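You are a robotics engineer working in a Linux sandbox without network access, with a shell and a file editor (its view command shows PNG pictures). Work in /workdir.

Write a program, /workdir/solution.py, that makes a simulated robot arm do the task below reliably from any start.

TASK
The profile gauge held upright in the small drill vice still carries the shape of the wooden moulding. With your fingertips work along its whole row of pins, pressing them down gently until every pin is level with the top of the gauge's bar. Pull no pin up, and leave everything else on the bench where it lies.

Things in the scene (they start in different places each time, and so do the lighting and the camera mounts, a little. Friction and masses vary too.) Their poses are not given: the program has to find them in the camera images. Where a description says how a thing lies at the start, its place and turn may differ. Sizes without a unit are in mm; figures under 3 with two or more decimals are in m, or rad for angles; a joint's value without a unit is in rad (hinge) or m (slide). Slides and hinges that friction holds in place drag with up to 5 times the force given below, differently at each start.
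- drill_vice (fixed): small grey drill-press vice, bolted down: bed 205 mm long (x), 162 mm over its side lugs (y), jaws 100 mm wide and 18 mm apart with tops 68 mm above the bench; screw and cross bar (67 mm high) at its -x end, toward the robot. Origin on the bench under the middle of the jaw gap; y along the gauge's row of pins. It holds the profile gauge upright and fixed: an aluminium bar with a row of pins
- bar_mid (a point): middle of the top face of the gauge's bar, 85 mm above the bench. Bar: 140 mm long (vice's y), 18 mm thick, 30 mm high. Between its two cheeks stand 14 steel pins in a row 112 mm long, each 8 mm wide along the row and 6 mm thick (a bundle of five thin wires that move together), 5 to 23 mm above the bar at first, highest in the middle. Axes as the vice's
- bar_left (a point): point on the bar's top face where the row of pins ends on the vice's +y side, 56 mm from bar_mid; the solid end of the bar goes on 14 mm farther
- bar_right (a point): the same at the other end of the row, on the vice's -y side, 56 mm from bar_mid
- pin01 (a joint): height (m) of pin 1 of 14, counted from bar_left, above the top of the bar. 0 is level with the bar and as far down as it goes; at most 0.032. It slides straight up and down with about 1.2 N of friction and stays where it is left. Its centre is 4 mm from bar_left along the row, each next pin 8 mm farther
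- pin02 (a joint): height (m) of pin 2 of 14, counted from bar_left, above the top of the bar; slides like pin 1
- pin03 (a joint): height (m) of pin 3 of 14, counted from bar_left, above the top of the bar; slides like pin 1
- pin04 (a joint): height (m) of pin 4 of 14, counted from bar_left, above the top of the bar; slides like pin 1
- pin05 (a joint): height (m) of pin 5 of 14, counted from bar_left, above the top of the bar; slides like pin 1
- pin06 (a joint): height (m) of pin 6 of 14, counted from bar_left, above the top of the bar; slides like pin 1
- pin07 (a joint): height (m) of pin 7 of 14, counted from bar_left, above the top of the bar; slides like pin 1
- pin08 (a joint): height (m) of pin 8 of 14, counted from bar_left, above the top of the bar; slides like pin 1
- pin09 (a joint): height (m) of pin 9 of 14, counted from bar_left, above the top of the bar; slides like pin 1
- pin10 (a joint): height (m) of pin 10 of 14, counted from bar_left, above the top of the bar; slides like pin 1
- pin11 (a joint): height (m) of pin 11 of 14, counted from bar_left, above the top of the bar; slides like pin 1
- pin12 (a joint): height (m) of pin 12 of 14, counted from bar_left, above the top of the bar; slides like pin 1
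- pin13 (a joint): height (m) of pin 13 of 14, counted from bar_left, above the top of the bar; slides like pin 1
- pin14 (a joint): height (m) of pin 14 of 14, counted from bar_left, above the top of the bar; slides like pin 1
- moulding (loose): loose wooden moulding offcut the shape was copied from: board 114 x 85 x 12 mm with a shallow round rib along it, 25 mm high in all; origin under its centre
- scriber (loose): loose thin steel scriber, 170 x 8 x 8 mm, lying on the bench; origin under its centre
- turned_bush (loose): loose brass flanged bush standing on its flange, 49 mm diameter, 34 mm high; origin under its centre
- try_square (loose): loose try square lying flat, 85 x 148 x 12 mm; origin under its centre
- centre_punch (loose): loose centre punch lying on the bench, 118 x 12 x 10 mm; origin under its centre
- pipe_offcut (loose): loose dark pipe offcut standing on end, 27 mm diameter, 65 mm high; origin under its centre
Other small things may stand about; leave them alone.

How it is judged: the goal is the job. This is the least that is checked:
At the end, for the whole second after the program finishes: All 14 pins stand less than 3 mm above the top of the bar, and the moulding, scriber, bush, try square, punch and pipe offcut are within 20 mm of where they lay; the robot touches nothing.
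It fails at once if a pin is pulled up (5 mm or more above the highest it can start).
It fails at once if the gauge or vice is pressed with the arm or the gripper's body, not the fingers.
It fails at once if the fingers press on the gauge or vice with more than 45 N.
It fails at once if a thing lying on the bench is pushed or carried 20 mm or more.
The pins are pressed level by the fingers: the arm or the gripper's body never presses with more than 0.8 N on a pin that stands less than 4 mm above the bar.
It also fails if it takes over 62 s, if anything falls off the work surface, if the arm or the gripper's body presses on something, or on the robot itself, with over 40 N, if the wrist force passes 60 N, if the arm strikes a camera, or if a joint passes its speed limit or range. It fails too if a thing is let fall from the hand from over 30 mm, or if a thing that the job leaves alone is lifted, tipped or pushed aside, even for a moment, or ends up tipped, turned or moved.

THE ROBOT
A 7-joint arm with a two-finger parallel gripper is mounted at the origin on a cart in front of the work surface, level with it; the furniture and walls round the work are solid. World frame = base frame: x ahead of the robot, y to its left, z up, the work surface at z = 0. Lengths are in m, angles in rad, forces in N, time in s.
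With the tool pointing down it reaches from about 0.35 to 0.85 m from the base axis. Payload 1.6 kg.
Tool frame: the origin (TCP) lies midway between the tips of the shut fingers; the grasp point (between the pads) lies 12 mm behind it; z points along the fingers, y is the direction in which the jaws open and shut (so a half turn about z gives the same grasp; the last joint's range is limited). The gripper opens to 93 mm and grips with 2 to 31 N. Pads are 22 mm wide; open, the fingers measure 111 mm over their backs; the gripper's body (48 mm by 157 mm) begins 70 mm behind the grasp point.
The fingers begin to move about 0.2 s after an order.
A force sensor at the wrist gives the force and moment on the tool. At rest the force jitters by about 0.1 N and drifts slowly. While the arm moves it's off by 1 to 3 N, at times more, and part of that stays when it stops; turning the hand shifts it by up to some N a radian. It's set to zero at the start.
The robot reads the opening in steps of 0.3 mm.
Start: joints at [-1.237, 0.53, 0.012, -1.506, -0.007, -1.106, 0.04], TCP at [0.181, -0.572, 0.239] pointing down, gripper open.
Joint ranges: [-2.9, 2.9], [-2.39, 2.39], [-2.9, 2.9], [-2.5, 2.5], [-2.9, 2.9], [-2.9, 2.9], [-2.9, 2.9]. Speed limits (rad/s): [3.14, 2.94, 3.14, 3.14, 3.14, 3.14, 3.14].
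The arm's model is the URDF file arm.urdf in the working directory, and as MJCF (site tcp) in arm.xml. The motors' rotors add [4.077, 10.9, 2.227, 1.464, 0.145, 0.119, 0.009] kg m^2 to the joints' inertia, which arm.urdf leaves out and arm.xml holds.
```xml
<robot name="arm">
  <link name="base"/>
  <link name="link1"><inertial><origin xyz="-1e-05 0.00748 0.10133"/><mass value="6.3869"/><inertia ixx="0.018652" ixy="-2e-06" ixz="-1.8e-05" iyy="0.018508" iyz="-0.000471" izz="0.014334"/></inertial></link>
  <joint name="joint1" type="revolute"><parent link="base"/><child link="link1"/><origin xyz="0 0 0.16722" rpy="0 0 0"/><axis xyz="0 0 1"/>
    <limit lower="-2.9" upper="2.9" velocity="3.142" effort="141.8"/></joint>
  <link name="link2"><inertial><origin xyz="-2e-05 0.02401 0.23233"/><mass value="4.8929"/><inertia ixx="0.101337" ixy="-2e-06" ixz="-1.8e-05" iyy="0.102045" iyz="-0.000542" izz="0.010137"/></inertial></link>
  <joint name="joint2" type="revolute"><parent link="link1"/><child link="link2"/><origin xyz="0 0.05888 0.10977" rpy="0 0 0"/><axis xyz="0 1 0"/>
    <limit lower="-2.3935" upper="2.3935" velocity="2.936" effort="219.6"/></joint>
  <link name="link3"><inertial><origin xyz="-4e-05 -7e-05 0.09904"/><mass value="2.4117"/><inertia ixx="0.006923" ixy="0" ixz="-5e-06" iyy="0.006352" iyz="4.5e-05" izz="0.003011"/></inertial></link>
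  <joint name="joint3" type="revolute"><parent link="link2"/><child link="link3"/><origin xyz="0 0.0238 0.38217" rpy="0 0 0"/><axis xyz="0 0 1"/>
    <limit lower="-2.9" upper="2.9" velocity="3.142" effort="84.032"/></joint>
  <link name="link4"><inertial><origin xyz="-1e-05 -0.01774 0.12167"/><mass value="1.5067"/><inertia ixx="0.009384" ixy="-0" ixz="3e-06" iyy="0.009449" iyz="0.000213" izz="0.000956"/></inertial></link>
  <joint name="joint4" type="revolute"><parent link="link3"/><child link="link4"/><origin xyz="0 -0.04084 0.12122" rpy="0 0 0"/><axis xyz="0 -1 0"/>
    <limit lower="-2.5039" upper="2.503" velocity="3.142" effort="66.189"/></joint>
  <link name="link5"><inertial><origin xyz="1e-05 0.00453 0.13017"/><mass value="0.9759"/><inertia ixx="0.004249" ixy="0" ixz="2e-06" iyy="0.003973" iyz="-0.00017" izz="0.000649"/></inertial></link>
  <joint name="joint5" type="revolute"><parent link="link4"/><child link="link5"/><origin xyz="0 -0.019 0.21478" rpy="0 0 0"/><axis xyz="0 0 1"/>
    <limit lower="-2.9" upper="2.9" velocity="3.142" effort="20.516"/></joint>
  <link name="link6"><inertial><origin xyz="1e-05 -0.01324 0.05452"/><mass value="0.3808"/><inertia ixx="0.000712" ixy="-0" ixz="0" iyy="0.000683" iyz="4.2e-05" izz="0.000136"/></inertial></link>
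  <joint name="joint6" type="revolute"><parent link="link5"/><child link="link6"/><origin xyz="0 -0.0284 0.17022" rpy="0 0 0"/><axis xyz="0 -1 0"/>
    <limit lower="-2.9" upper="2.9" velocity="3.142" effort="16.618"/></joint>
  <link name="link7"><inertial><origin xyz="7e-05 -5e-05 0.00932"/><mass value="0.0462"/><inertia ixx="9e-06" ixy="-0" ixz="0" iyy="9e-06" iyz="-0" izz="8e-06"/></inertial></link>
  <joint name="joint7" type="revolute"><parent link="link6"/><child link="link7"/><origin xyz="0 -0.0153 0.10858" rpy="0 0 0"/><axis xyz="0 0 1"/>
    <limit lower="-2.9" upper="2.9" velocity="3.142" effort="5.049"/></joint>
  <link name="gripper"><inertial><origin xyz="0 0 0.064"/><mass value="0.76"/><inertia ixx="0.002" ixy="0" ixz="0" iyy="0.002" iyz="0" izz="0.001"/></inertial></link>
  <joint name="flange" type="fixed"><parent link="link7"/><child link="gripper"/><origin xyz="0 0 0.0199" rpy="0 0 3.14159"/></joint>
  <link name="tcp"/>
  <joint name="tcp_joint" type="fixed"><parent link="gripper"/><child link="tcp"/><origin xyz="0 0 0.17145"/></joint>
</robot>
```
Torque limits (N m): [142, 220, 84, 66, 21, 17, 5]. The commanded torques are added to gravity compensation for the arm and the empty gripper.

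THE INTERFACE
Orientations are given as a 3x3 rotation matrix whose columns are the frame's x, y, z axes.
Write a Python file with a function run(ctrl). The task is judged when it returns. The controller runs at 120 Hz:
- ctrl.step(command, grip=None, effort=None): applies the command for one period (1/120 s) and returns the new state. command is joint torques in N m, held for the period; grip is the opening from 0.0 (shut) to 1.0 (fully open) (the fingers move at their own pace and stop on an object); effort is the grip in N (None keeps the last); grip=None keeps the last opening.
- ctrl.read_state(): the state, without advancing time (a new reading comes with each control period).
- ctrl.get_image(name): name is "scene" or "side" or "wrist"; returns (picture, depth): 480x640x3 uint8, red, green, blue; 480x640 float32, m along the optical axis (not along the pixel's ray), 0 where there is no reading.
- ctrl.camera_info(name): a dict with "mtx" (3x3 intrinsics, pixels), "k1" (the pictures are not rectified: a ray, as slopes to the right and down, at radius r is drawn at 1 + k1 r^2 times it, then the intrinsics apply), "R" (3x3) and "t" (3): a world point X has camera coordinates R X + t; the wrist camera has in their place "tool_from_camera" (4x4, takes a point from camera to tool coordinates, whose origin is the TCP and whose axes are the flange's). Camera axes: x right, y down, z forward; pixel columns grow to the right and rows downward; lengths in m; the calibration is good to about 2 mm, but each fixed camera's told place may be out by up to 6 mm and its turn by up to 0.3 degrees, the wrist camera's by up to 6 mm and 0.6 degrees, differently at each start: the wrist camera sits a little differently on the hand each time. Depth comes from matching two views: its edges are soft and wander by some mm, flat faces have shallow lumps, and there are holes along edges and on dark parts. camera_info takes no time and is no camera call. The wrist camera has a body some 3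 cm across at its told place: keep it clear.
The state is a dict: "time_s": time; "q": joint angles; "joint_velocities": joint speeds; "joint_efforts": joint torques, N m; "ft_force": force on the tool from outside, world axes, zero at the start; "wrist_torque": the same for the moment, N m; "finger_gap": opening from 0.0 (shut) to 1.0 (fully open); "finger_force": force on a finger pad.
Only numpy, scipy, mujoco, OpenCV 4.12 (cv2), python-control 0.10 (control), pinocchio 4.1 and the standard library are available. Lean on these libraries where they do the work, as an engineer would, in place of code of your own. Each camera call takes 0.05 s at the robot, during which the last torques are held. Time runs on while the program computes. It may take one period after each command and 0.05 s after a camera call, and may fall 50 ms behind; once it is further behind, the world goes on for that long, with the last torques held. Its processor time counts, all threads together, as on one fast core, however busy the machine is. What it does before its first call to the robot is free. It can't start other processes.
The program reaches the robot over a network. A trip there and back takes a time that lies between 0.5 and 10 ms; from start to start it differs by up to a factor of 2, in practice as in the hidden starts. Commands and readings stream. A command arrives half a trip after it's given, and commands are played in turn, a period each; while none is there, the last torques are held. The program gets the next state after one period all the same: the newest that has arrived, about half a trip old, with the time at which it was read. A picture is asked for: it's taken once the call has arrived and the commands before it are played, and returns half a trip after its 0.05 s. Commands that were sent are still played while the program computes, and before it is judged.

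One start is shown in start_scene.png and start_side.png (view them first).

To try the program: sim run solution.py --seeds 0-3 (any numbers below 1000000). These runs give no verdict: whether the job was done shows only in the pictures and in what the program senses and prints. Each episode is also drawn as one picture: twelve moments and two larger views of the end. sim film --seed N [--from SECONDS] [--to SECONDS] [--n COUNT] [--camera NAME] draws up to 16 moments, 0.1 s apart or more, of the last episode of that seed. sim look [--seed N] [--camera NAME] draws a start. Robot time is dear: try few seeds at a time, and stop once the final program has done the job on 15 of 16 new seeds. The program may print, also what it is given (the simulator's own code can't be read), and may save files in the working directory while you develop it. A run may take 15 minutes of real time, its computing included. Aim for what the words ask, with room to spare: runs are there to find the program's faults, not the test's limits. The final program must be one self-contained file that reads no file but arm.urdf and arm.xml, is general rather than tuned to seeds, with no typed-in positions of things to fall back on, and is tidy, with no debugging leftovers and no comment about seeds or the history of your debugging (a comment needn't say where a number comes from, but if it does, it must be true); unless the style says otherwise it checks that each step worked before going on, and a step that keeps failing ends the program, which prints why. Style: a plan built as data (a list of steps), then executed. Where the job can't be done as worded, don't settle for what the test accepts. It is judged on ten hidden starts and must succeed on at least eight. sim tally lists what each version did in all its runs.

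View /workdir/start_scene.png

View /workdir/start_side.png

```bash
cd /workdir; ls -la; cat arm.xml; sim --help; nproc
```

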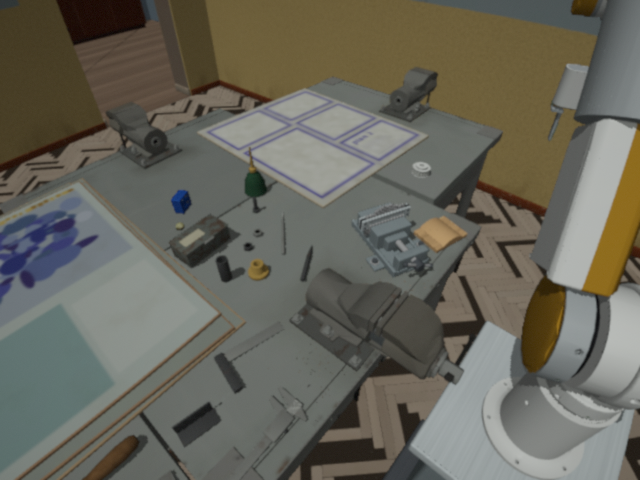

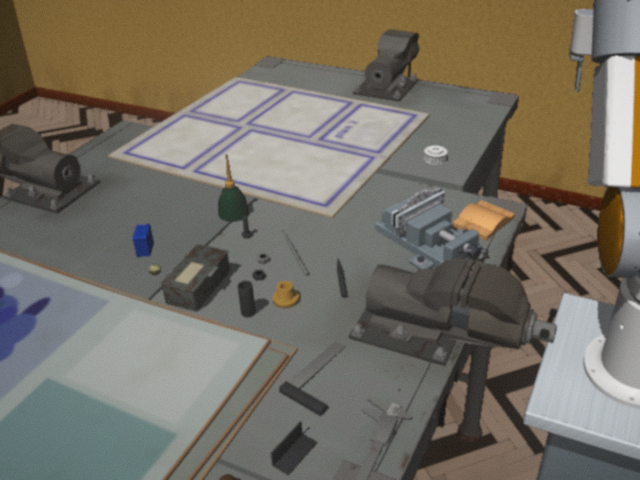

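```text
total 880
drwxr-xr-x  3 agent agent   4096 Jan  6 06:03 .
drwxr-xr-x 23 root  root    4096 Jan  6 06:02 ..
-rw-r--r--  1 agent agent   3467 Jan  1  1970 arm.urdf
-rw-r--r--  1 agent agent   2404 Jan  1  1970 arm.xml
drwxr-xr-x  2 agent agent   4096 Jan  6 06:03 pics
-rw-r--r--  1 agent agent 382759 Jan  1  1970 start_scene.png
-rw-r--r--  1 agent agent 493318 Jan  1  1970 start_side.png
<mujoco model="arm">
  <compiler angle="radian" eulerseq="XYZ"/>
  <worldbody>
    <body name="link1" pos="0 0 0.16722" euler="0 0 0">
      <joint name="joint1" axis="0 0 1" range="-2.9 2.9" armature="4.08"/>
      <inertial pos="-1e-05 0.00748 0.10133" mass="6.3869" fullinertia="0.018652 0.018508 0.014334 -2e-06 -1.8e-05 -0.000471"/>
      <body name="link2" pos="0 0.05888 0.10977" euler="0 0 0">
        <joint name="joint2" axis="0 1 0" range="-2.3935 2.3935" armature="10.9"/>
        <inertial pos="-2e-05 0.02401 0.23233" mass="4.8929" fullinertia="0.101337 0.102045 0.010137 -2e-06 -1.8e-05 -0.000542"/>
        <body name="link3" pos="0 0.0238 0.38217" euler="0 0 0">
          <joint name="joint3" axis="0 0 1" range="-2.9 2.9" armature="2.23"/>
          <inertial pos="-4e-05 -7e-05 0.09904" mass="2.4117" fullinertia="0.006923 0.006352 0.003011 0 -5e-06 4.5e-05"/>
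          <body name="link4" pos="0 -0.04084 0.12122" euler="0 0 0">
            <joint name="joint4" axis="0 -1 0" range="-2.5039 2.503" armature="1.46"/>
            <inertial pos="-1e-05 -0.01774 0.12167" mass="1.5067" fullinertia="0.009384 0.009449 0.000956 -0 3e-06 0.000213"/>
            <body name="link5" pos="0 -0.019 0.21478" euler="0 0 0">
              <joint name="joint5" axis="0 0 1" range="-2.9 2.9" armature="0.145"/>
              <inertial pos="1e-05 0.00453 0.13017" mass="0.9759" fullinertia="0.004249 0.003973 0.000649 0 2e-06 -0.00017"/>
              <body name="link6" pos="0 -0.0284 0.17022" euler="0 0 0">
                <joint name="joint6" axis="0 -1 0" range="-2.9 2.9" armature="0.119"/>
                <inertial pos="1e-05 -0.01324 0.05452" mass="0.3808" fullinertia="0.000712 0.000683 0.000136 -0 0 4.2e-05"/>
                <body name="link7" pos="0 -0.0153 0.10858" euler="0 0 0">
                  <joint name="joint7" axis="0 0 1" range="-2.9 2.9" armature="0.00913"/>
                  <inertial pos="7e-05 -5e-05 0.00932" mass="0.0462" fullinertia="9e-06 9e-06 8e-06 -0 0 -0"/>
                  <body name="gripper" pos="0 0 0.0199" euler="0 0 3.14159">
                    <inertial pos="0 0 0.064" mass="0.76" diaginertia="0.002 0.002 0.001"/>
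                    <site name="tcp" pos="0 0 0.17145"/>
                  </body>
                </body>
              </body>
            </body>
          </body>
        </body>
      </body>
    </body>
  </worldbody>
</mujoco>usage: sim [-h] {run,look,film,tally} ...

positional arguments:
  {run,look,film,tally}

options:
  -h, --help            show this help message and exit
4
```

```bash
cd /workdir; sim run --help; sim look --help; sim film --help; for s in 1 2 3 4 5 6; do sim look --seed $s --camera side; done; sim look --seed 1 --camera wrist; ls pics
```

```text
usage: sim run [-h] [--seeds SEEDS] [--film] program

positional arguments:
  program

options:
  -h, --help     show this help message and exit
  --seeds SEEDS
  --film
usage: sim look [-h] [--seed SEED] [--camera CAMERA]

options:
  -h, --help       show this help message and exit
  --seed SEED
  --camera CAMERA
usage: sim film [-h] [--seed SEED] [--from START] [--to STOP] [--n N]
                [--camera CAMERA]

options:
  -h, --help       show this help message and exit
  --seed SEED
  --from START
  --to STOP
  --n N
  --camera CAMERA
picture: /workdir/pics/look_1.png
picture: /workdir/pics/look_2.png
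picture: /workdir/pics/look_3.png
picture: /workdir/pics/look_4.png
picture: /workdir/pics/look_5.png
picture: /workdir/pics/look_6.png
picture: /workdir/pics/look_7.png
look_1.png
look_2.png
look_3.png
look_4.png
look_5.png
look_6.png
look_7.png
```

```bash
cd /workdir; python3 -c "
import cv2,numpy as np
I=[cv2.imread(f'pics/look_{i}.png') for i in range(1,8)]
print([i.shape for i in I])
I=[cv2.resize(i,(640,480)) for i in I]
cv2.imwrite('m.png',np.vstack([np.hstack(I[:3]),np.hstack(I[3:6])]))"
```

View /workdir/m.png

View /workdir/pics/look_7.png

```text
[(480, 640, 3), (480, 640, 3), (480, 640, 3), (480, 640, 3), (480, 640, 3), (480, 640, 3), (480, 640, 3)]
```

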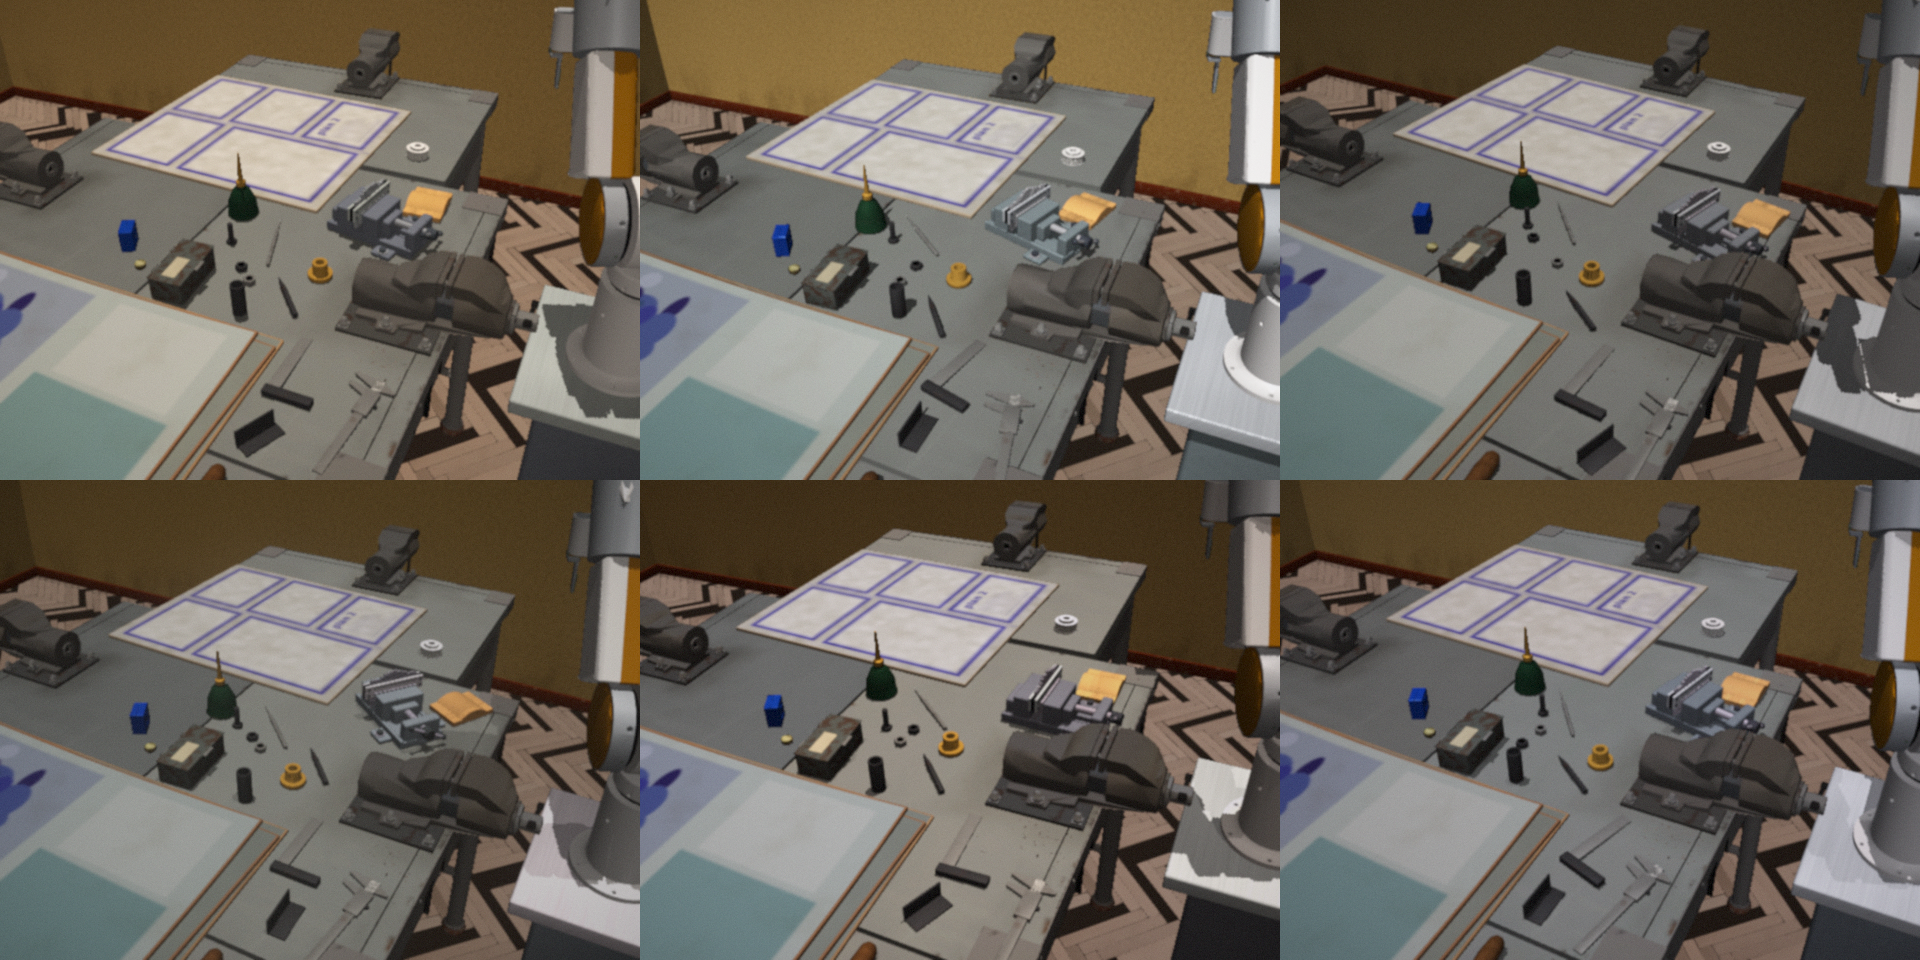

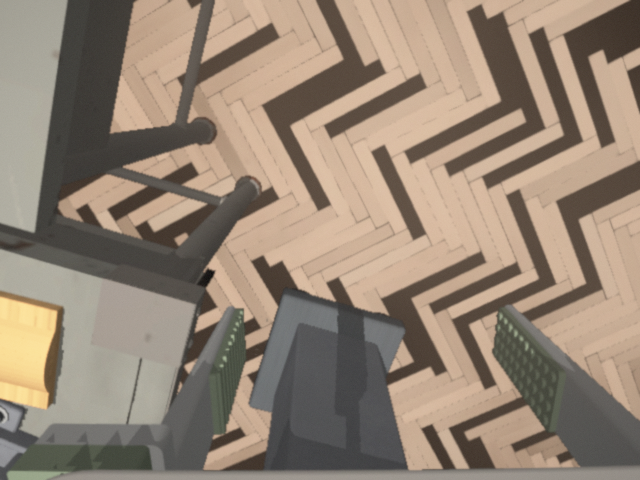

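```bash
cd /workdir; mkdir -p d; cat > snap.py <<'E'
import numpy as np, pickle, glob
def run(ctrl):
    o={'s':ctrl.read_state()}
    for n in ('scene','side','wrist'):
        o[n]=(ctrl.get_image(n),ctrl.camera_info(n))
    k=int(abs(o['scene'][1]['t'][0])*1e6)
    pickle.dump(o,open(f'd/snap_{k}.pkl','wb'))
    print(k,o['s'],[o[n][1] for n in ('scene','side','wrist')])
E
sim run snap.py --seeds 1-4; ls d
```

```text
seed 1: ran (1.45 s)
  peaks (forces smoothed over 0.04 s; joint_speed as a share of its limit): {'wrist_N': 0.02, 'joint_speed': 0.0}
  printed:
    410099 {'time_s': 0.0, 'q': array([-1.23679991,  0.53068083,  0.01186904, -1.50615967, -0.00658842,
           -1.10611706,  0.04039881]), 'joint_velocities': array([-0.00262733, -0.00014029,  0.00329168,  0.00254334,  0.00182743,
            0.00238567,  0.00133986]), 'joint_efforts': array([-1.09098559e-02, -2.92584211e+01, -1.26076633e+00,  8.61864402e+00,
           -4.03255282e-01,  1.11711738e-02,  1.22303578e-02]), 'ft_force': array([0., 0., 0.]), 'wrist_torque': array([ 0.0049158 , -0.01124712,  0.00332757]), 'finger_force': 0.0, 'finger_gap': 1.0005792748337266} [{'mtx': array([[359.35393624,   0.        , 320.7521969 ],
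           [  0.        , 359.35393624, 233.89162886],
           [  0.        ,   0.        ,   1.        ]]), 'k1': -0.06328193977881602, 'R': array([[-0.74981157, -0.66163532, -0.00461648],
           [-0.45698364,  0.52290642, -0.71953793],
           [ 0.47848569, -0.53740822, -0.69443779]]), 't': array([0.4101    , 0.33602293, 0.59454323])}, {'mtx': array([[693.43262309,   0.        , 336.24747736],
           [  0.        , 693.43262309, 232.12156275],
           [  0.        ,   0.        ,   1.        ]]), 'k1': -0.09818359616887563, 'R': array([[-0.91657248, -0.39981823, -0.00634655],
           [-0.22104173,  0.51983069, -0.82517672],
           [ 0.33321982, -0.75493141, -0.56483901]]), 't': array([0.47167927, 0.21562965, 1.15112857])}, {'mtx': array([[445.95716159,   0.        , 317.47371279],
           [  0.        , 445.95716159, 239.81159408],
           [  0.        ,   0.        ,   1.        ]]), 'k1': -0.029531072026602653, 'tool_from_camera': array([[ 9.34203973e-04, -9.56938823e-01, -2.90288162e-01,
             7.73210885e-02],
           [ 9.99999464e-01,  7.64170895e-04,  6.99093871e-04,
            -2.42125810e-02],
           [-4.47160301e-04, -2.90288660e-01,  9.56939023e-01,
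            -1.51304241e-01],
           [ 0.00000000e+00,  0.00000000e+00,  0.00000000e+00,
             1.00000000e+00]])}]
seed 2: ran (1.45 s)
  peaks (forces smoothed over 0.04 s; joint_speed as a share of its limit): {'wrist_N': 0.02, 'joint_speed': 0.0}
  printed:
    375283 {'time_s': 0.0, 'q': array([-1.23679654,  0.53068092,  0.01187065, -1.50615741, -0.00659115,
           -1.10611505,  0.04040048]), 'joint_velocities': array([ 0.00188352,  0.00107813,  0.00182461, -0.00232477,  0.00145045,
            0.00082749,  0.00039589]), 'joint_efforts': array([-1.29653168e-02, -2.92707983e+01, -1.28091992e+00,  8.60244519e+00,
           -4.11572856e-01,  6.90736745e-03, -2.14408743e-03]), 'ft_force': array([0., 0., 0.]), 'wrist_torque': array([ 0.00123803,  0.00645886, -0.00351774]), 'finger_force': 0.0, 'finger_gap': 1.0005792748337266} [{'mtx': array([[359.35393624,   0.        , 320.7521969 ],
           [  0.        , 359.35393624, 233.89162886],
           [  0.        ,   0.        ,   1.        ]]), 'k1': -0.06328193977881602, 'R': array([[-7.61386548e-01, -6.48298001e-01,  4.74801315e-04],
           [-4.52611097e-01,  5.31039556e-01, -7.16338038e-01],
           [ 4.64148380e-01, -5.45625046e-01, -6.97753245e-01]]), 't': array([0.37528388, 0.3345082 , 0.60627165])}, {'mtx': array([[693.43262309,   0.        , 336.24747736],
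           [  0.        , 693.43262309, 232.12156275],
           [  0.        ,   0.        ,   1.        ]]), 'k1': -0.09818359616887563, 'R': array([[-0.90680925, -0.42094948, -0.02232742],
           [-0.21991938,  0.51760807, -0.82687203],
           [ 0.3596282 , -0.74490498, -0.56194673]]), 't': array([0.50636926, 0.2187019 , 1.12834731])}, {'mtx': array([[445.95716159,   0.        , 317.47371279],
           [  0.        , 445.95716159, 239.81159408],
           [  0.        ,   0.        ,   1.        ]]), 'k1': -0.029531072026602653, 'tool_from_camera': array([[ 9.34203973e-04, -9.56938823e-01, -2.90288162e-01,
             7.73135142e-02],
           [ 9.99999464e-01,  7.64170895e-04,  6.99093871e-04,
            -2.42064490e-02],
           [-4.47160301e-04, -2.90288660e-01,  9.56939023e-01,
            -1.51314458e-01],
           [ 0.00000000e+00,  0.00000000e+00,  0.00000000e+00,
             1.00000000e+00]])}]
seed 3: ran (1.45 s)
  peaks (forces smoothed over 0.04 s; joint_speed as a share of its limit): {'wrist_N': 0.02, 'joint_speed': 0.0}
  printed:
    384012 {'time_s': 0.0, 'q': array([-1.23679897,  0.53068047,  0.01186815, -1.5061577 , -0.00658505,
           -1.10611838,  0.04040127]), 'joint_velocities': array([ 2.89489248e-04,  1.68082306e-03, -6.08100278e-04, -1.61375654e-03,
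           -2.90403338e-05, -1.79039792e-03, -2.34866502e-06]), 'joint_efforts': array([ 7.24925067e-04, -2.92650400e+01, -1.27387983e+00,  8.59013047e+00,
           -4.11923428e-01,  1.47340865e-02,  1.50446223e-02]), 'ft_force': array([0., 0., 0.]), 'wrist_torque': array([-0.00327168, -0.00454822, -0.00695502]), 'finger_force': 0.0, 'finger_gap': 1.0005792748337266} [{'mtx': array([[359.35393624,   0.        , 320.7521969 ],
           [  0.        , 359.35393624, 233.89162886],
           [  0.        ,   0.        ,   1.        ]]), 'k1': -0.06328193977881602, 'R': array([[-0.74533162, -0.66648238,  0.01679323],
           [-0.47433508,  0.51241497, -0.71584715],
           [ 0.46849441, -0.54150913, -0.69805505]]), 't': array([0.3840128 , 0.34655074, 0.60898669])}, {'mtx': array([[693.43262309,   0.        , 336.24747736],
           [  0.        , 693.43262309, 232.12156275],
           [  0.        ,   0.        ,   1.        ]]), 'k1': -0.09818359616887563, 'R': array([[-0.88951038, -0.45627393,  0.02419459],
           [-0.27557469,  0.4934919 , -0.82493899],
           [ 0.36445832, -0.74045921, -0.56470372]]), 't': array([0.47785589, 0.23756968, 1.13066908])}, {'mtx': array([[445.95716159,   0.        , 317.47371279],
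           [  0.        , 445.95716159, 239.81159408],
           [  0.        ,   0.        ,   1.        ]]), 'k1': -0.029531072026602653, 'tool_from_camera': array([[ 9.34203973e-04, -9.56938823e-01, -2.90288162e-01,
             7.73183787e-02],
           [ 9.99999464e-01,  7.64170895e-04,  6.99093871e-04,
            -2.42095357e-02],
           [-4.47160301e-04, -2.90288660e-01,  9.56939023e-01,
            -1.51301744e-01],
           [ 0.00000000e+00,  0.00000000e+00,  0.00000000e+00,
             1.00000000e+00]])}]
seed 4: ran (1.45 s)
  peaks (forces smoothed over 0.04 s; joint_speed as a share of its limit): {'wrist_N': 0.02, 'joint_speed': 0.0}
  printed:
    397077 {'time_s': 0.0, 'q': array([-1.23679932,  0.53068094,  0.01186995, -1.50615569, -0.0065879 ,
           -1.10611856,  0.04039583]), 'joint_velocities': array([-9.03048386e-04, -1.36575770e-03, -1.40741493e-03,  6.21734593e-04,
            1.14217372e-03, -5.44040366e-04, -1.02664367e-05]), 'joint_efforts': array([-8.12618412e-03, -2.92817113e+01, -1.27880749e+00,  8.60491808e+00,
           -4.18057676e-01,  2.46593848e-02, -5.41069620e-03]), 'ft_force': array([0., 0., 0.]), 'wrist_torque': array([ 0.01291837, -0.00927851,  0.01387286]), 'finger_force': 0.0, 'finger_gap': 1.0005792748337266} [{'mtx': array([[359.35393624,   0.        , 320.7521969 ],
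           [  0.        , 359.35393624, 233.89162886],
           [  0.        ,   0.        ,   1.        ]]), 'k1': -0.06328193977881602, 'R': array([[-0.76492701, -0.64408781,  0.00612886],
           [-0.45508545,  0.53368269, -0.71279732],
           [ 0.4558332 , -0.54802707, -0.7013433 ]]), 't': array([0.39707716, 0.33801352, 0.62694146])}, {'mtx': array([[693.43262309,   0.        , 336.24747736],
           [  0.        , 693.43262309, 232.12156275],
           [  0.        ,   0.        ,   1.        ]]), 'k1': -0.09818359616887563, 'R': array([[-0.89636532, -0.44276904,  0.02201794],
           [-0.26066061,  0.48621958, -0.83405429],
           [ 0.35858786, -0.75335656, -0.55124282]]), 't': array([0.47747274, 0.25559604, 1.14109877])}, {'mtx': array([[445.95716159,   0.        , 317.47371279],
           [  0.        , 445.95716159, 239.81159408],
           [  0.        ,   0.        ,   1.        ]]), 'k1': -0.029531072026602653, 'tool_from_camera': array([[ 9.34203973e-04, -9.56938823e-01, -2.90288162e-01,
             7.73238866e-02],
           [ 9.99999464e-01,  7.64170895e-04,  6.99093871e-04,
            -2.42153118e-02],
           [-4.47160301e-04, -2.90288660e-01,  9.56939023e-01,
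            -1.51304045e-01],
           [ 0.00000000e+00,  0.00000000e+00,  0.00000000e+00,
             1.00000000e+00]])}]
4 run
snap_375283.pkl
snap_384012.pkl
snap_397077.pkl
snap_410099.pkl
```

```bash
cd /workdir; cat > v.py <<'E'
import numpy as np,cv2,pickle,glob
def cloud(dep,info,T=None):
    K=info['mtx'];v,u=np.mgrid[:480,:640]
    d=np.stack([(u-K[0,2])/K[0,0],(v-K[1,2])/K[1,1]],-1);r=d.copy()
    for _ in range(6): r=d/(1+info['k1']*(r**2).sum(-1,keepdims=True))
    P=np.concatenate([r,np.ones((480,640,1))],-1)*dep[...,None]
    if T is None: return (P-info['t'])@info['R']
    return P@T[:3,:3].T+T[:3,3]
def top(P,x0,x1,y0,y1,res,z0=0,z1=.14,C=None):
    P=P.reshape(-1,3);m=(P[:,0]>x0)&(P[:,0]<x1)&(P[:,1]>y0)&(P[:,1]<y1)&(P[:,2]<.3);P=P[m]
    o=np.argsort(P[:,2]);P=P[o]
    H=np.full((int((x1-x0)/res)+1,int((y1-y0)/res)+1),-1.)
    H[((x1-P[:,0])/res).astype(int),((y1-P[:,1])/res).astype(int)]=P[:,2]
    im=cv2.applyColorMap((np.clip((H-z0)/(z1-z0),0,1)*255).astype('u1'),cv2.COLORMAP_TURBO);im[H==-1]=0
    return im
E
python3 -c "
from v import *
rows=[]
for f in sorted(glob.glob('d/snap*')):
    o=pickle.load(open(f,'rb'));r=[]
    for n in ('scene','side'):
        (im,dep),info=o[n];P=cloud(dep,info)[dep>0]
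        r.append(cv2.resize(top(P,.2,.8,-.5,.2,.003),None,fx=2,fy=2,interpolation=0))
        print(-info['R'].T@info['t'])
    rows.append(np.vstack(r))
cv2.imwrite('m.png',np.hstack(rows))
"
```

View /workdir/m.png

```text
[0.15573821 0.3964557  0.66247077]
[0.1014916  0.94046553 0.82621549]
[0.16529119 0.40813184 0.66673478]
[0.07844421 0.9380088  0.822912  ]
[0.17177935 0.41894148 0.67820269]
[0.08542966 0.94678858 0.83169051]
[0.17657427 0.41514051 0.65654775]
[0.09641253 0.94551819 0.83112842]
```

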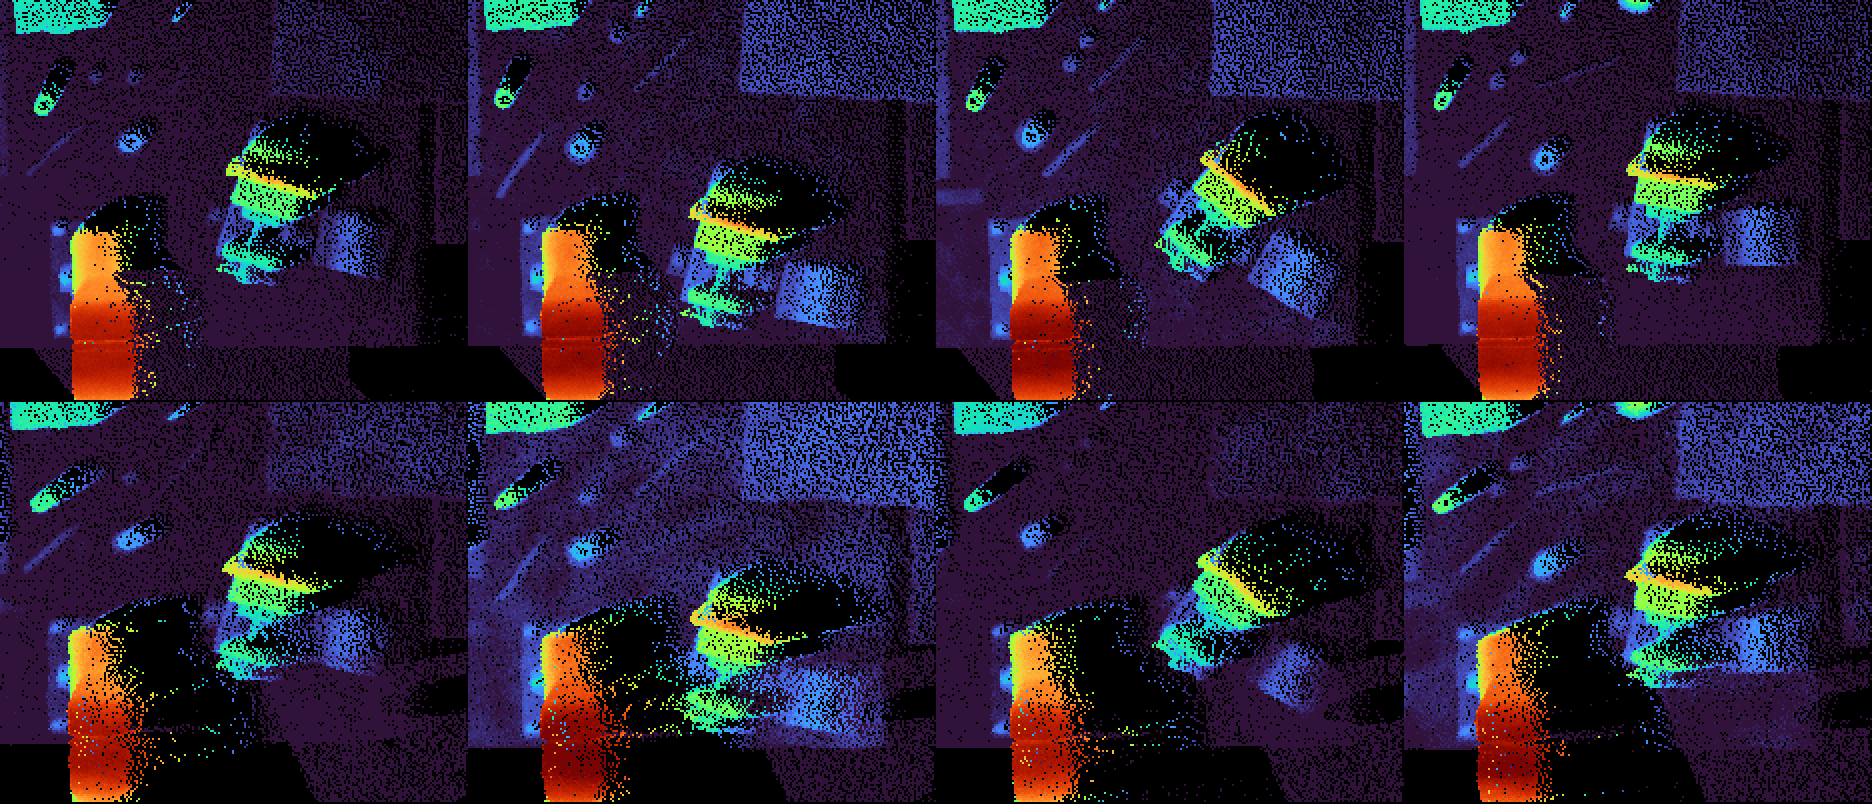

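```bash
cd /workdir; cat > base.py <<'E'
import cv2
import mujoco
import numpy as np
from scipy import ndimage
from scipy.spatial.transform import Rotation

DT = 1 / 120
BAR_TOP = 0.085
BAR_LENGTH = 0.140
UP = np.array([0.0, 0.0, 1.0])


class StepFailed(Exception):
    """A step did not have the effect it should have had."""


def tool_down(yaw):
    """Tool orientation with the fingers pointing down and tool x at the given heading."""
    c, s = np.cos(yaw), np.sin(yaw)
    return np.array([[c, s, 0.0], [s, -c, 0.0], [0.0, 0.0, -1.0]])


class Arm:
    """Follows a tool pose with inverse kinematics and a model-based joint PID."""

    BANDWIDTH = 24.0
    MIN_KP = np.array([0, 0, 0, 0, 120, 120, 12.0])
    MIN_KD = np.array([0, 0, 0, 0, 5, 5, 0.35])
    TORQUE_LIMIT = 0.8 * np.array([142, 220, 84, 66, 21, 17, 5.0])
    INTEGRAL_LIMIT = np.array([8, 8, 6, 6, 2, 2, 0.6])

    def __init__(self, ctrl, model):
        self.ctrl, self.model = ctrl, model
        self.data = mujoco.MjData(model)
        self.state = ctrl.read_state()
        self.q_ref = self.state["q"].copy()
        self.v_ref = np.zeros(7)
        self.integral = np.zeros(7)
        self.grip = None
        self.pos_ref, self.rot_ref = self.fk(self.q_ref)
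        self.log = []

    def fk(self, q):
        self.data.qpos[:] = q
        mujoco.mj_kinematics(self.model, self.data)
        return self.data.site_xpos[0].copy(), self.data.site_xmat[0].reshape(3, 3).copy()

    def pose(self):
        return self.fk(self.state["q"])

    def ik(self, pos, rot):
        q, jac = self.q_ref.copy(), np.zeros((6, 7))
        for _ in range(2):
            p, r = self.fk(q)
            mujoco.mj_comPos(self.model, self.data)
            mujoco.mj_jacSite(self.model, self.data, jac[:3], jac[3:], 0)
            error = np.r_[pos - p, Rotation.from_matrix(rot @ r.T).as_rotvec()]
            j = jac * [1,1,0.2,1,1,1,1]
            q += [1,1,0.2,1,1,1,1] * (j.T @ np.linalg.solve(j @ j.T + 1e-6 * np.eye(6), error))
        return q

    def tick(self, pos=None, rot=None, integrate=True):
        if pos is not None:
            self.pos_ref = np.array(pos)
        if rot is not None:
            self.rot_ref = rot
        q = self.ik(self.pos_ref, self.rot_ref)
        v = (q - self.q_ref) / DT
        a = np.clip((v - self.v_ref) / DT, -8, 8)
        error = self.q_ref - self.state["q"]
        rate = self.v_ref - self.state["joint_velocities"]
        self.q_ref, self.v_ref = q, v
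        d, mass = self.data, np.zeros((7, 7))
        d.qpos[:], d.qvel[:] = q, v
        mujoco.mj_forward(self.model, d)
        mujoco.mj_fullM(self.model, mass, d.qM)
        w = self.BANDWIDTH
        spring = w * w * mass @ error + self.MIN_KP * error*0.5
        damper = 1.6 * w * mass @ rate + self.MIN_KD * rate*0.3
        if integrate:
            self.integral = np.clip(self.integral + 4.0 * DT * spring, -self.INTEGRAL_LIMIT, self.INTEGRAL_LIMIT)
        torque = mass @ a + d.qfrc_bias + spring + damper + self.integral
        self.state = self.ctrl.step(np.clip(torque, -self.TORQUE_LIMIT, self.TORQUE_LIMIT), grip=self.grip)
        self.log.append(np.r_[self.state['time_s'], self.pos_ref, self.pose()[0], self.state['ft_force'], error, self.integral, self.state['wrist_torque']])

    def hold(self, seconds):
        for _ in range(round(seconds / DT)):
            self.tick()

    def move(self, pos, rot=None, speed=0.3, least=0.3):
        p0, r0 = self.pos_ref, self.rot_ref
        turn = np.zeros(3) if rot is None else Rotation.from_matrix(rot @ r0.T).as_rotvec()
        seconds = max(least, 1.875 * np.linalg.norm(pos - p0) / speed, 1.875 * np.linalg.norm(turn) / 1.5)
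        n = int(np.ceil(seconds / DT))
        for t in np.arange(1, n + 1) / n:
            s = t ** 3 * (10 - 15 * t + 6 * t * t)
            self.tick(p0 + s * (pos - p0), Rotation.from_rotvec(s * turn).as_matrix() @ r0)


def rays(info):
    v, u = np.mgrid[:480, :640]
    k = info["mtx"]
    drawn = np.stack([(u - k[0, 2]) / k[0, 0], (v - k[1, 2]) / k[1, 1]], -1).astype('f4')
    r = drawn
    for _ in range(4):
        r = drawn / (1 + info["k1"] * (r * r).sum(-1, keepdims=True))
    return np.dstack([r, np.ones((480, 640),'f4')])


def find_ridge(points):
    cell = 0.006
    p = points[(points[:, 2] > 0.077) & (points[:, 2] < 0.2) & (points[:,0]>0.2)]
    p = p[np.hypot(p[:, 0], p[:, 1]) < 0.9]
    ij = ((p[:, :2] - p[:, :2].min(0)) / cell).astype(int)
    grid = np.zeros(ij.max(0) + 1, int)
    np.add.at(grid, tuple(ij.T), 1)
    labels, n = ndimage.label(grid >= 2, np.ones((3, 3)))
    label = labels[tuple(ij.T)]
    best=None
    for k in range(1, n + 1):
        c = p[label == k]
        if len(c) < 60: continue
        mean = c[:, :2].mean(0)
        axes = np.linalg.eigh(np.cov(c[:, :2].T))[1]
        lo, hi = np.percentile((c[:, :2] - mean) @ axes, [1, 99], axis=0)
        size = hi - lo; top=np.percentile(c[:,2],98)
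        print(k,len(c),mean,size,top)
        cost=abs(size[1]-0.14)/0.02+abs(size[0]-0.022)/0.01+abs(top-0.1)/0.01
        if best is None or cost<best[0]:
            across=axes[:,0]*np.sign(axes[:,0]@mean)
            best=(cost,mean+axes@(lo+hi)/2,np.arctan2(across[1],across[0]))
    return best
E
python3 -c "
import mujoco;print(mujoco.__version__, mujoco.mj_fullM.__doc__)
from base import *
import pickle,glob
for f in sorted(glob.glob('d/snap*')):
    o=pickle.load(open(f,'rb'))
    for n in ('scene','side'):
        (im,dep),info=o[n];P=((rays(info)*dep[...,None])[dep>0]-info['t'])@info['R']
        print(n,find_ridge(P))
m=mujoco.MjModel.from_xml_path('arm.xml');d=mujoco.MjData(m);d.qpos[:]=o['s']['q'];mujoco.mj_forward(m,d);print(d.site_xmat.reshape(3,3),d.site_xpos)
"
```

```text
3.10.0 mj_fullM(m: mujoco._structs.MjModel, d: mujoco._structs.MjData, dst: typing.Annotated[numpy.typing.NDArray[numpy.float64], "[m, n]", "flags.writeable", "flags.c_contiguous"]) -> None

Convert sparse inertia matrix into full (i.e. dense) matrix.

1 6035 [0.30247869 0.05570556] [0.09084012 0.24270389] 0.13222964718675462
7 227 [ 0.52904941 -0.20484268] [0.01546321 0.12454169] 0.09763636767245482
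scene (np.float64(1.6629577889293299), array([ 0.5292996 , -0.20883179]), np.float64(-0.30821199621837714))
1 6485 [0.30960975 0.06581697] [0.08928149 0.24768199] 0.13437341729989802
13 352 [ 0.53907893 -0.19444856] [0.02260715 0.12048282] 0.0956961234443309
side (np.float64(1.4669617621119997), array([ 0.54066137, -0.19964573]), np.float64(-0.23033039469732886))
1 6269 [0.30561717 0.05347341] [0.09094331 0.24558398] 0.13780924706327793
10 369 [ 0.4626131  -0.19432055] [0.01827655 0.13184357] 0.10283904350641919
scene (np.float64(1.0640707011092896), array([ 0.46448738, -0.19911189]), np.float64(-0.28645369257955805))
2 7131 [0.30628843 0.05925957] [0.0929756  0.24248534] 0.14391825261886904
16 584 [ 0.46207485 -0.1916927 ] [0.03375415 0.12762226] 0.10468798383273095
20 72 [ 0.84316639 -0.14575756] [0.01117113 0.04911622] 0.10378597998481807
side (np.float64(2.2631008664576173), array([ 0.46699994, -0.20069282]), np.float64(-0.3168036324680333))
1 6031 [0.30434634 0.05238726] [0.08931179 0.24325057] 0.13957485324665833
9 359 [ 0.52500067 -0.25020426] [0.01880434 0.12808048] 0.10092978172085072
scene (np.float64(1.0085201802110475), array([ 0.52585051, -0.25295992]), np.float64(-0.6787855901265553))
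1 5921 [0.30627873 0.05604917] [0.09008044 0.24269625] 0.13300074968554035
12 238 [ 0.52481409 -0.25598516] [0.02127828 0.10894461] 0.09048339125607133
side (np.float64(2.576602461532822), array([ 0.52681512, -0.25679518]), np.float64(-0.6858823201036098))
1 6312 [0.30529663 0.05306186] [0.09039531 0.24555807] 0.13516581501626873
7 288 [ 0.53453812 -0.19340242] [0.02131161 0.12601667] 0.09874752041205974
scene (np.float64(0.8932531141868447), array([ 0.53714538, -0.19967203]), np.float64(-0.18905042517509013))
1 6625 [0.30566095 0.06064705] [0.08897829 0.24079364] 0.14065972784059522
10 403 [ 0.52912919 -0.19290322] [0.02589919 0.1261052 ] 0.09817433412124842
11 79 [ 0.81355595 -0.16344249] [0.01270438 0.04856248] 0.10527240126068371
side (np.float64(1.2672252592370334), array([ 0.53290666, -0.199801  ]), np.float64(-0.21845282093115617))
[[ 3.02006921e-01 -9.53305673e-01 -3.36938867e-04]
 [-9.53304806e-01 -3.02007102e-01  1.28725962e-03]
 [-1.32890982e-03 -6.75558718e-05 -9.99999115e-01]] [[ 0.18116151 -0.57168796  0.23786229]]
```

```bash
cd /workdir; sed -i 's/mujoco.mj_fullM(self.model, mass, d.qM)/mujoco.mj_fullM(self.model, d, mass)/; /print(k,len(c)/d' base.py
cat base.py > ex1.py; cat >> ex1.py <<'E'
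import pickle
def run(ctrl):
    model=mujoco.MjModel.from_xml_path('arm.xml')
    info=ctrl.camera_info('scene'); r=rays(info)
    arm=Arm(ctrl,model)
    im,dep=ctrl.get_image('scene')
    _,c,yaw=find_ridge(((r*dep[...,None])[dep>0]-info['t'])@info['R'])
    arm.state=ctrl.read_state(); arm.hold(0.1)
    X=np.array([np.cos(yaw),np.sin(yaw),0]); c=np.r_[c,BAR_TOP]; R=tool_down(yaw)
    shots=[]
    def shot():
        arm.hold(0.4); shots.append((ctrl.get_image('wrist'),arm.pose(),arm.state)); arm.hold(0.1)
    arm.move(c-0.04*X+0.14*UP,R,speed=0.45); shot()
    arm.grip=0.0
    arm.move(c-0.06*X+0.055*UP); arm.hold(0.5); shot()
    arm.move(c-0.02*X+0.055*UP); shot()
    Rt=Rotation.from_rotvec(0.45*np.cross(UP,X)).as_matrix()@R
    arm.move(c+0.0*X+0.06*UP,Rt); shot()
    arm.move(c+0.06*UP,R); arm.hold(0.3)
    k=int(abs(info['t'][0])*1e6)
    pickle.dump(dict(shots=shots,info=ctrl.camera_info('wrist'),c=c,yaw=yaw,log=np.array(arm.log)),open(f'd/ex1_{k}.pkl','wb'))
    print(k,c,yaw,arm.state['q'])
E
sim run ex1.py --seeds 1-2
```

```text
seed 1: ran (8.51 s)
  peaks (forces smoothed over 0.04 s; joint_speed as a share of its limit): {'wrist_N': 1.88, 'joint_speed': 0.69}
  printed:
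    410099 [ 0.53714538 -0.19967203  0.085     ] -0.18905042517509013 [-0.34519091  0.58041517  0.03824363 -1.69718622 -0.02728696 -0.85994468
     -0.10596655]
seed 2: ran (8.47 s)
  peaks (forces smoothed over 0.04 s; joint_speed as a share of its limit): {'wrist_N': 1.89, 'joint_speed': 0.7}
  printed:
    375283 [ 0.5292996  -0.20883179  0.085     ] -0.30821199621837714 [-0.36343909  0.57467302  0.0360005  -1.70863816 -0.02576641 -0.85429938
     -0.00715229]
seed 1 drawn, picture: /workdir/pics/film_6_1.png
seed 2 drawn, picture: /workdir/pics/film_6_2.png
2 run
```

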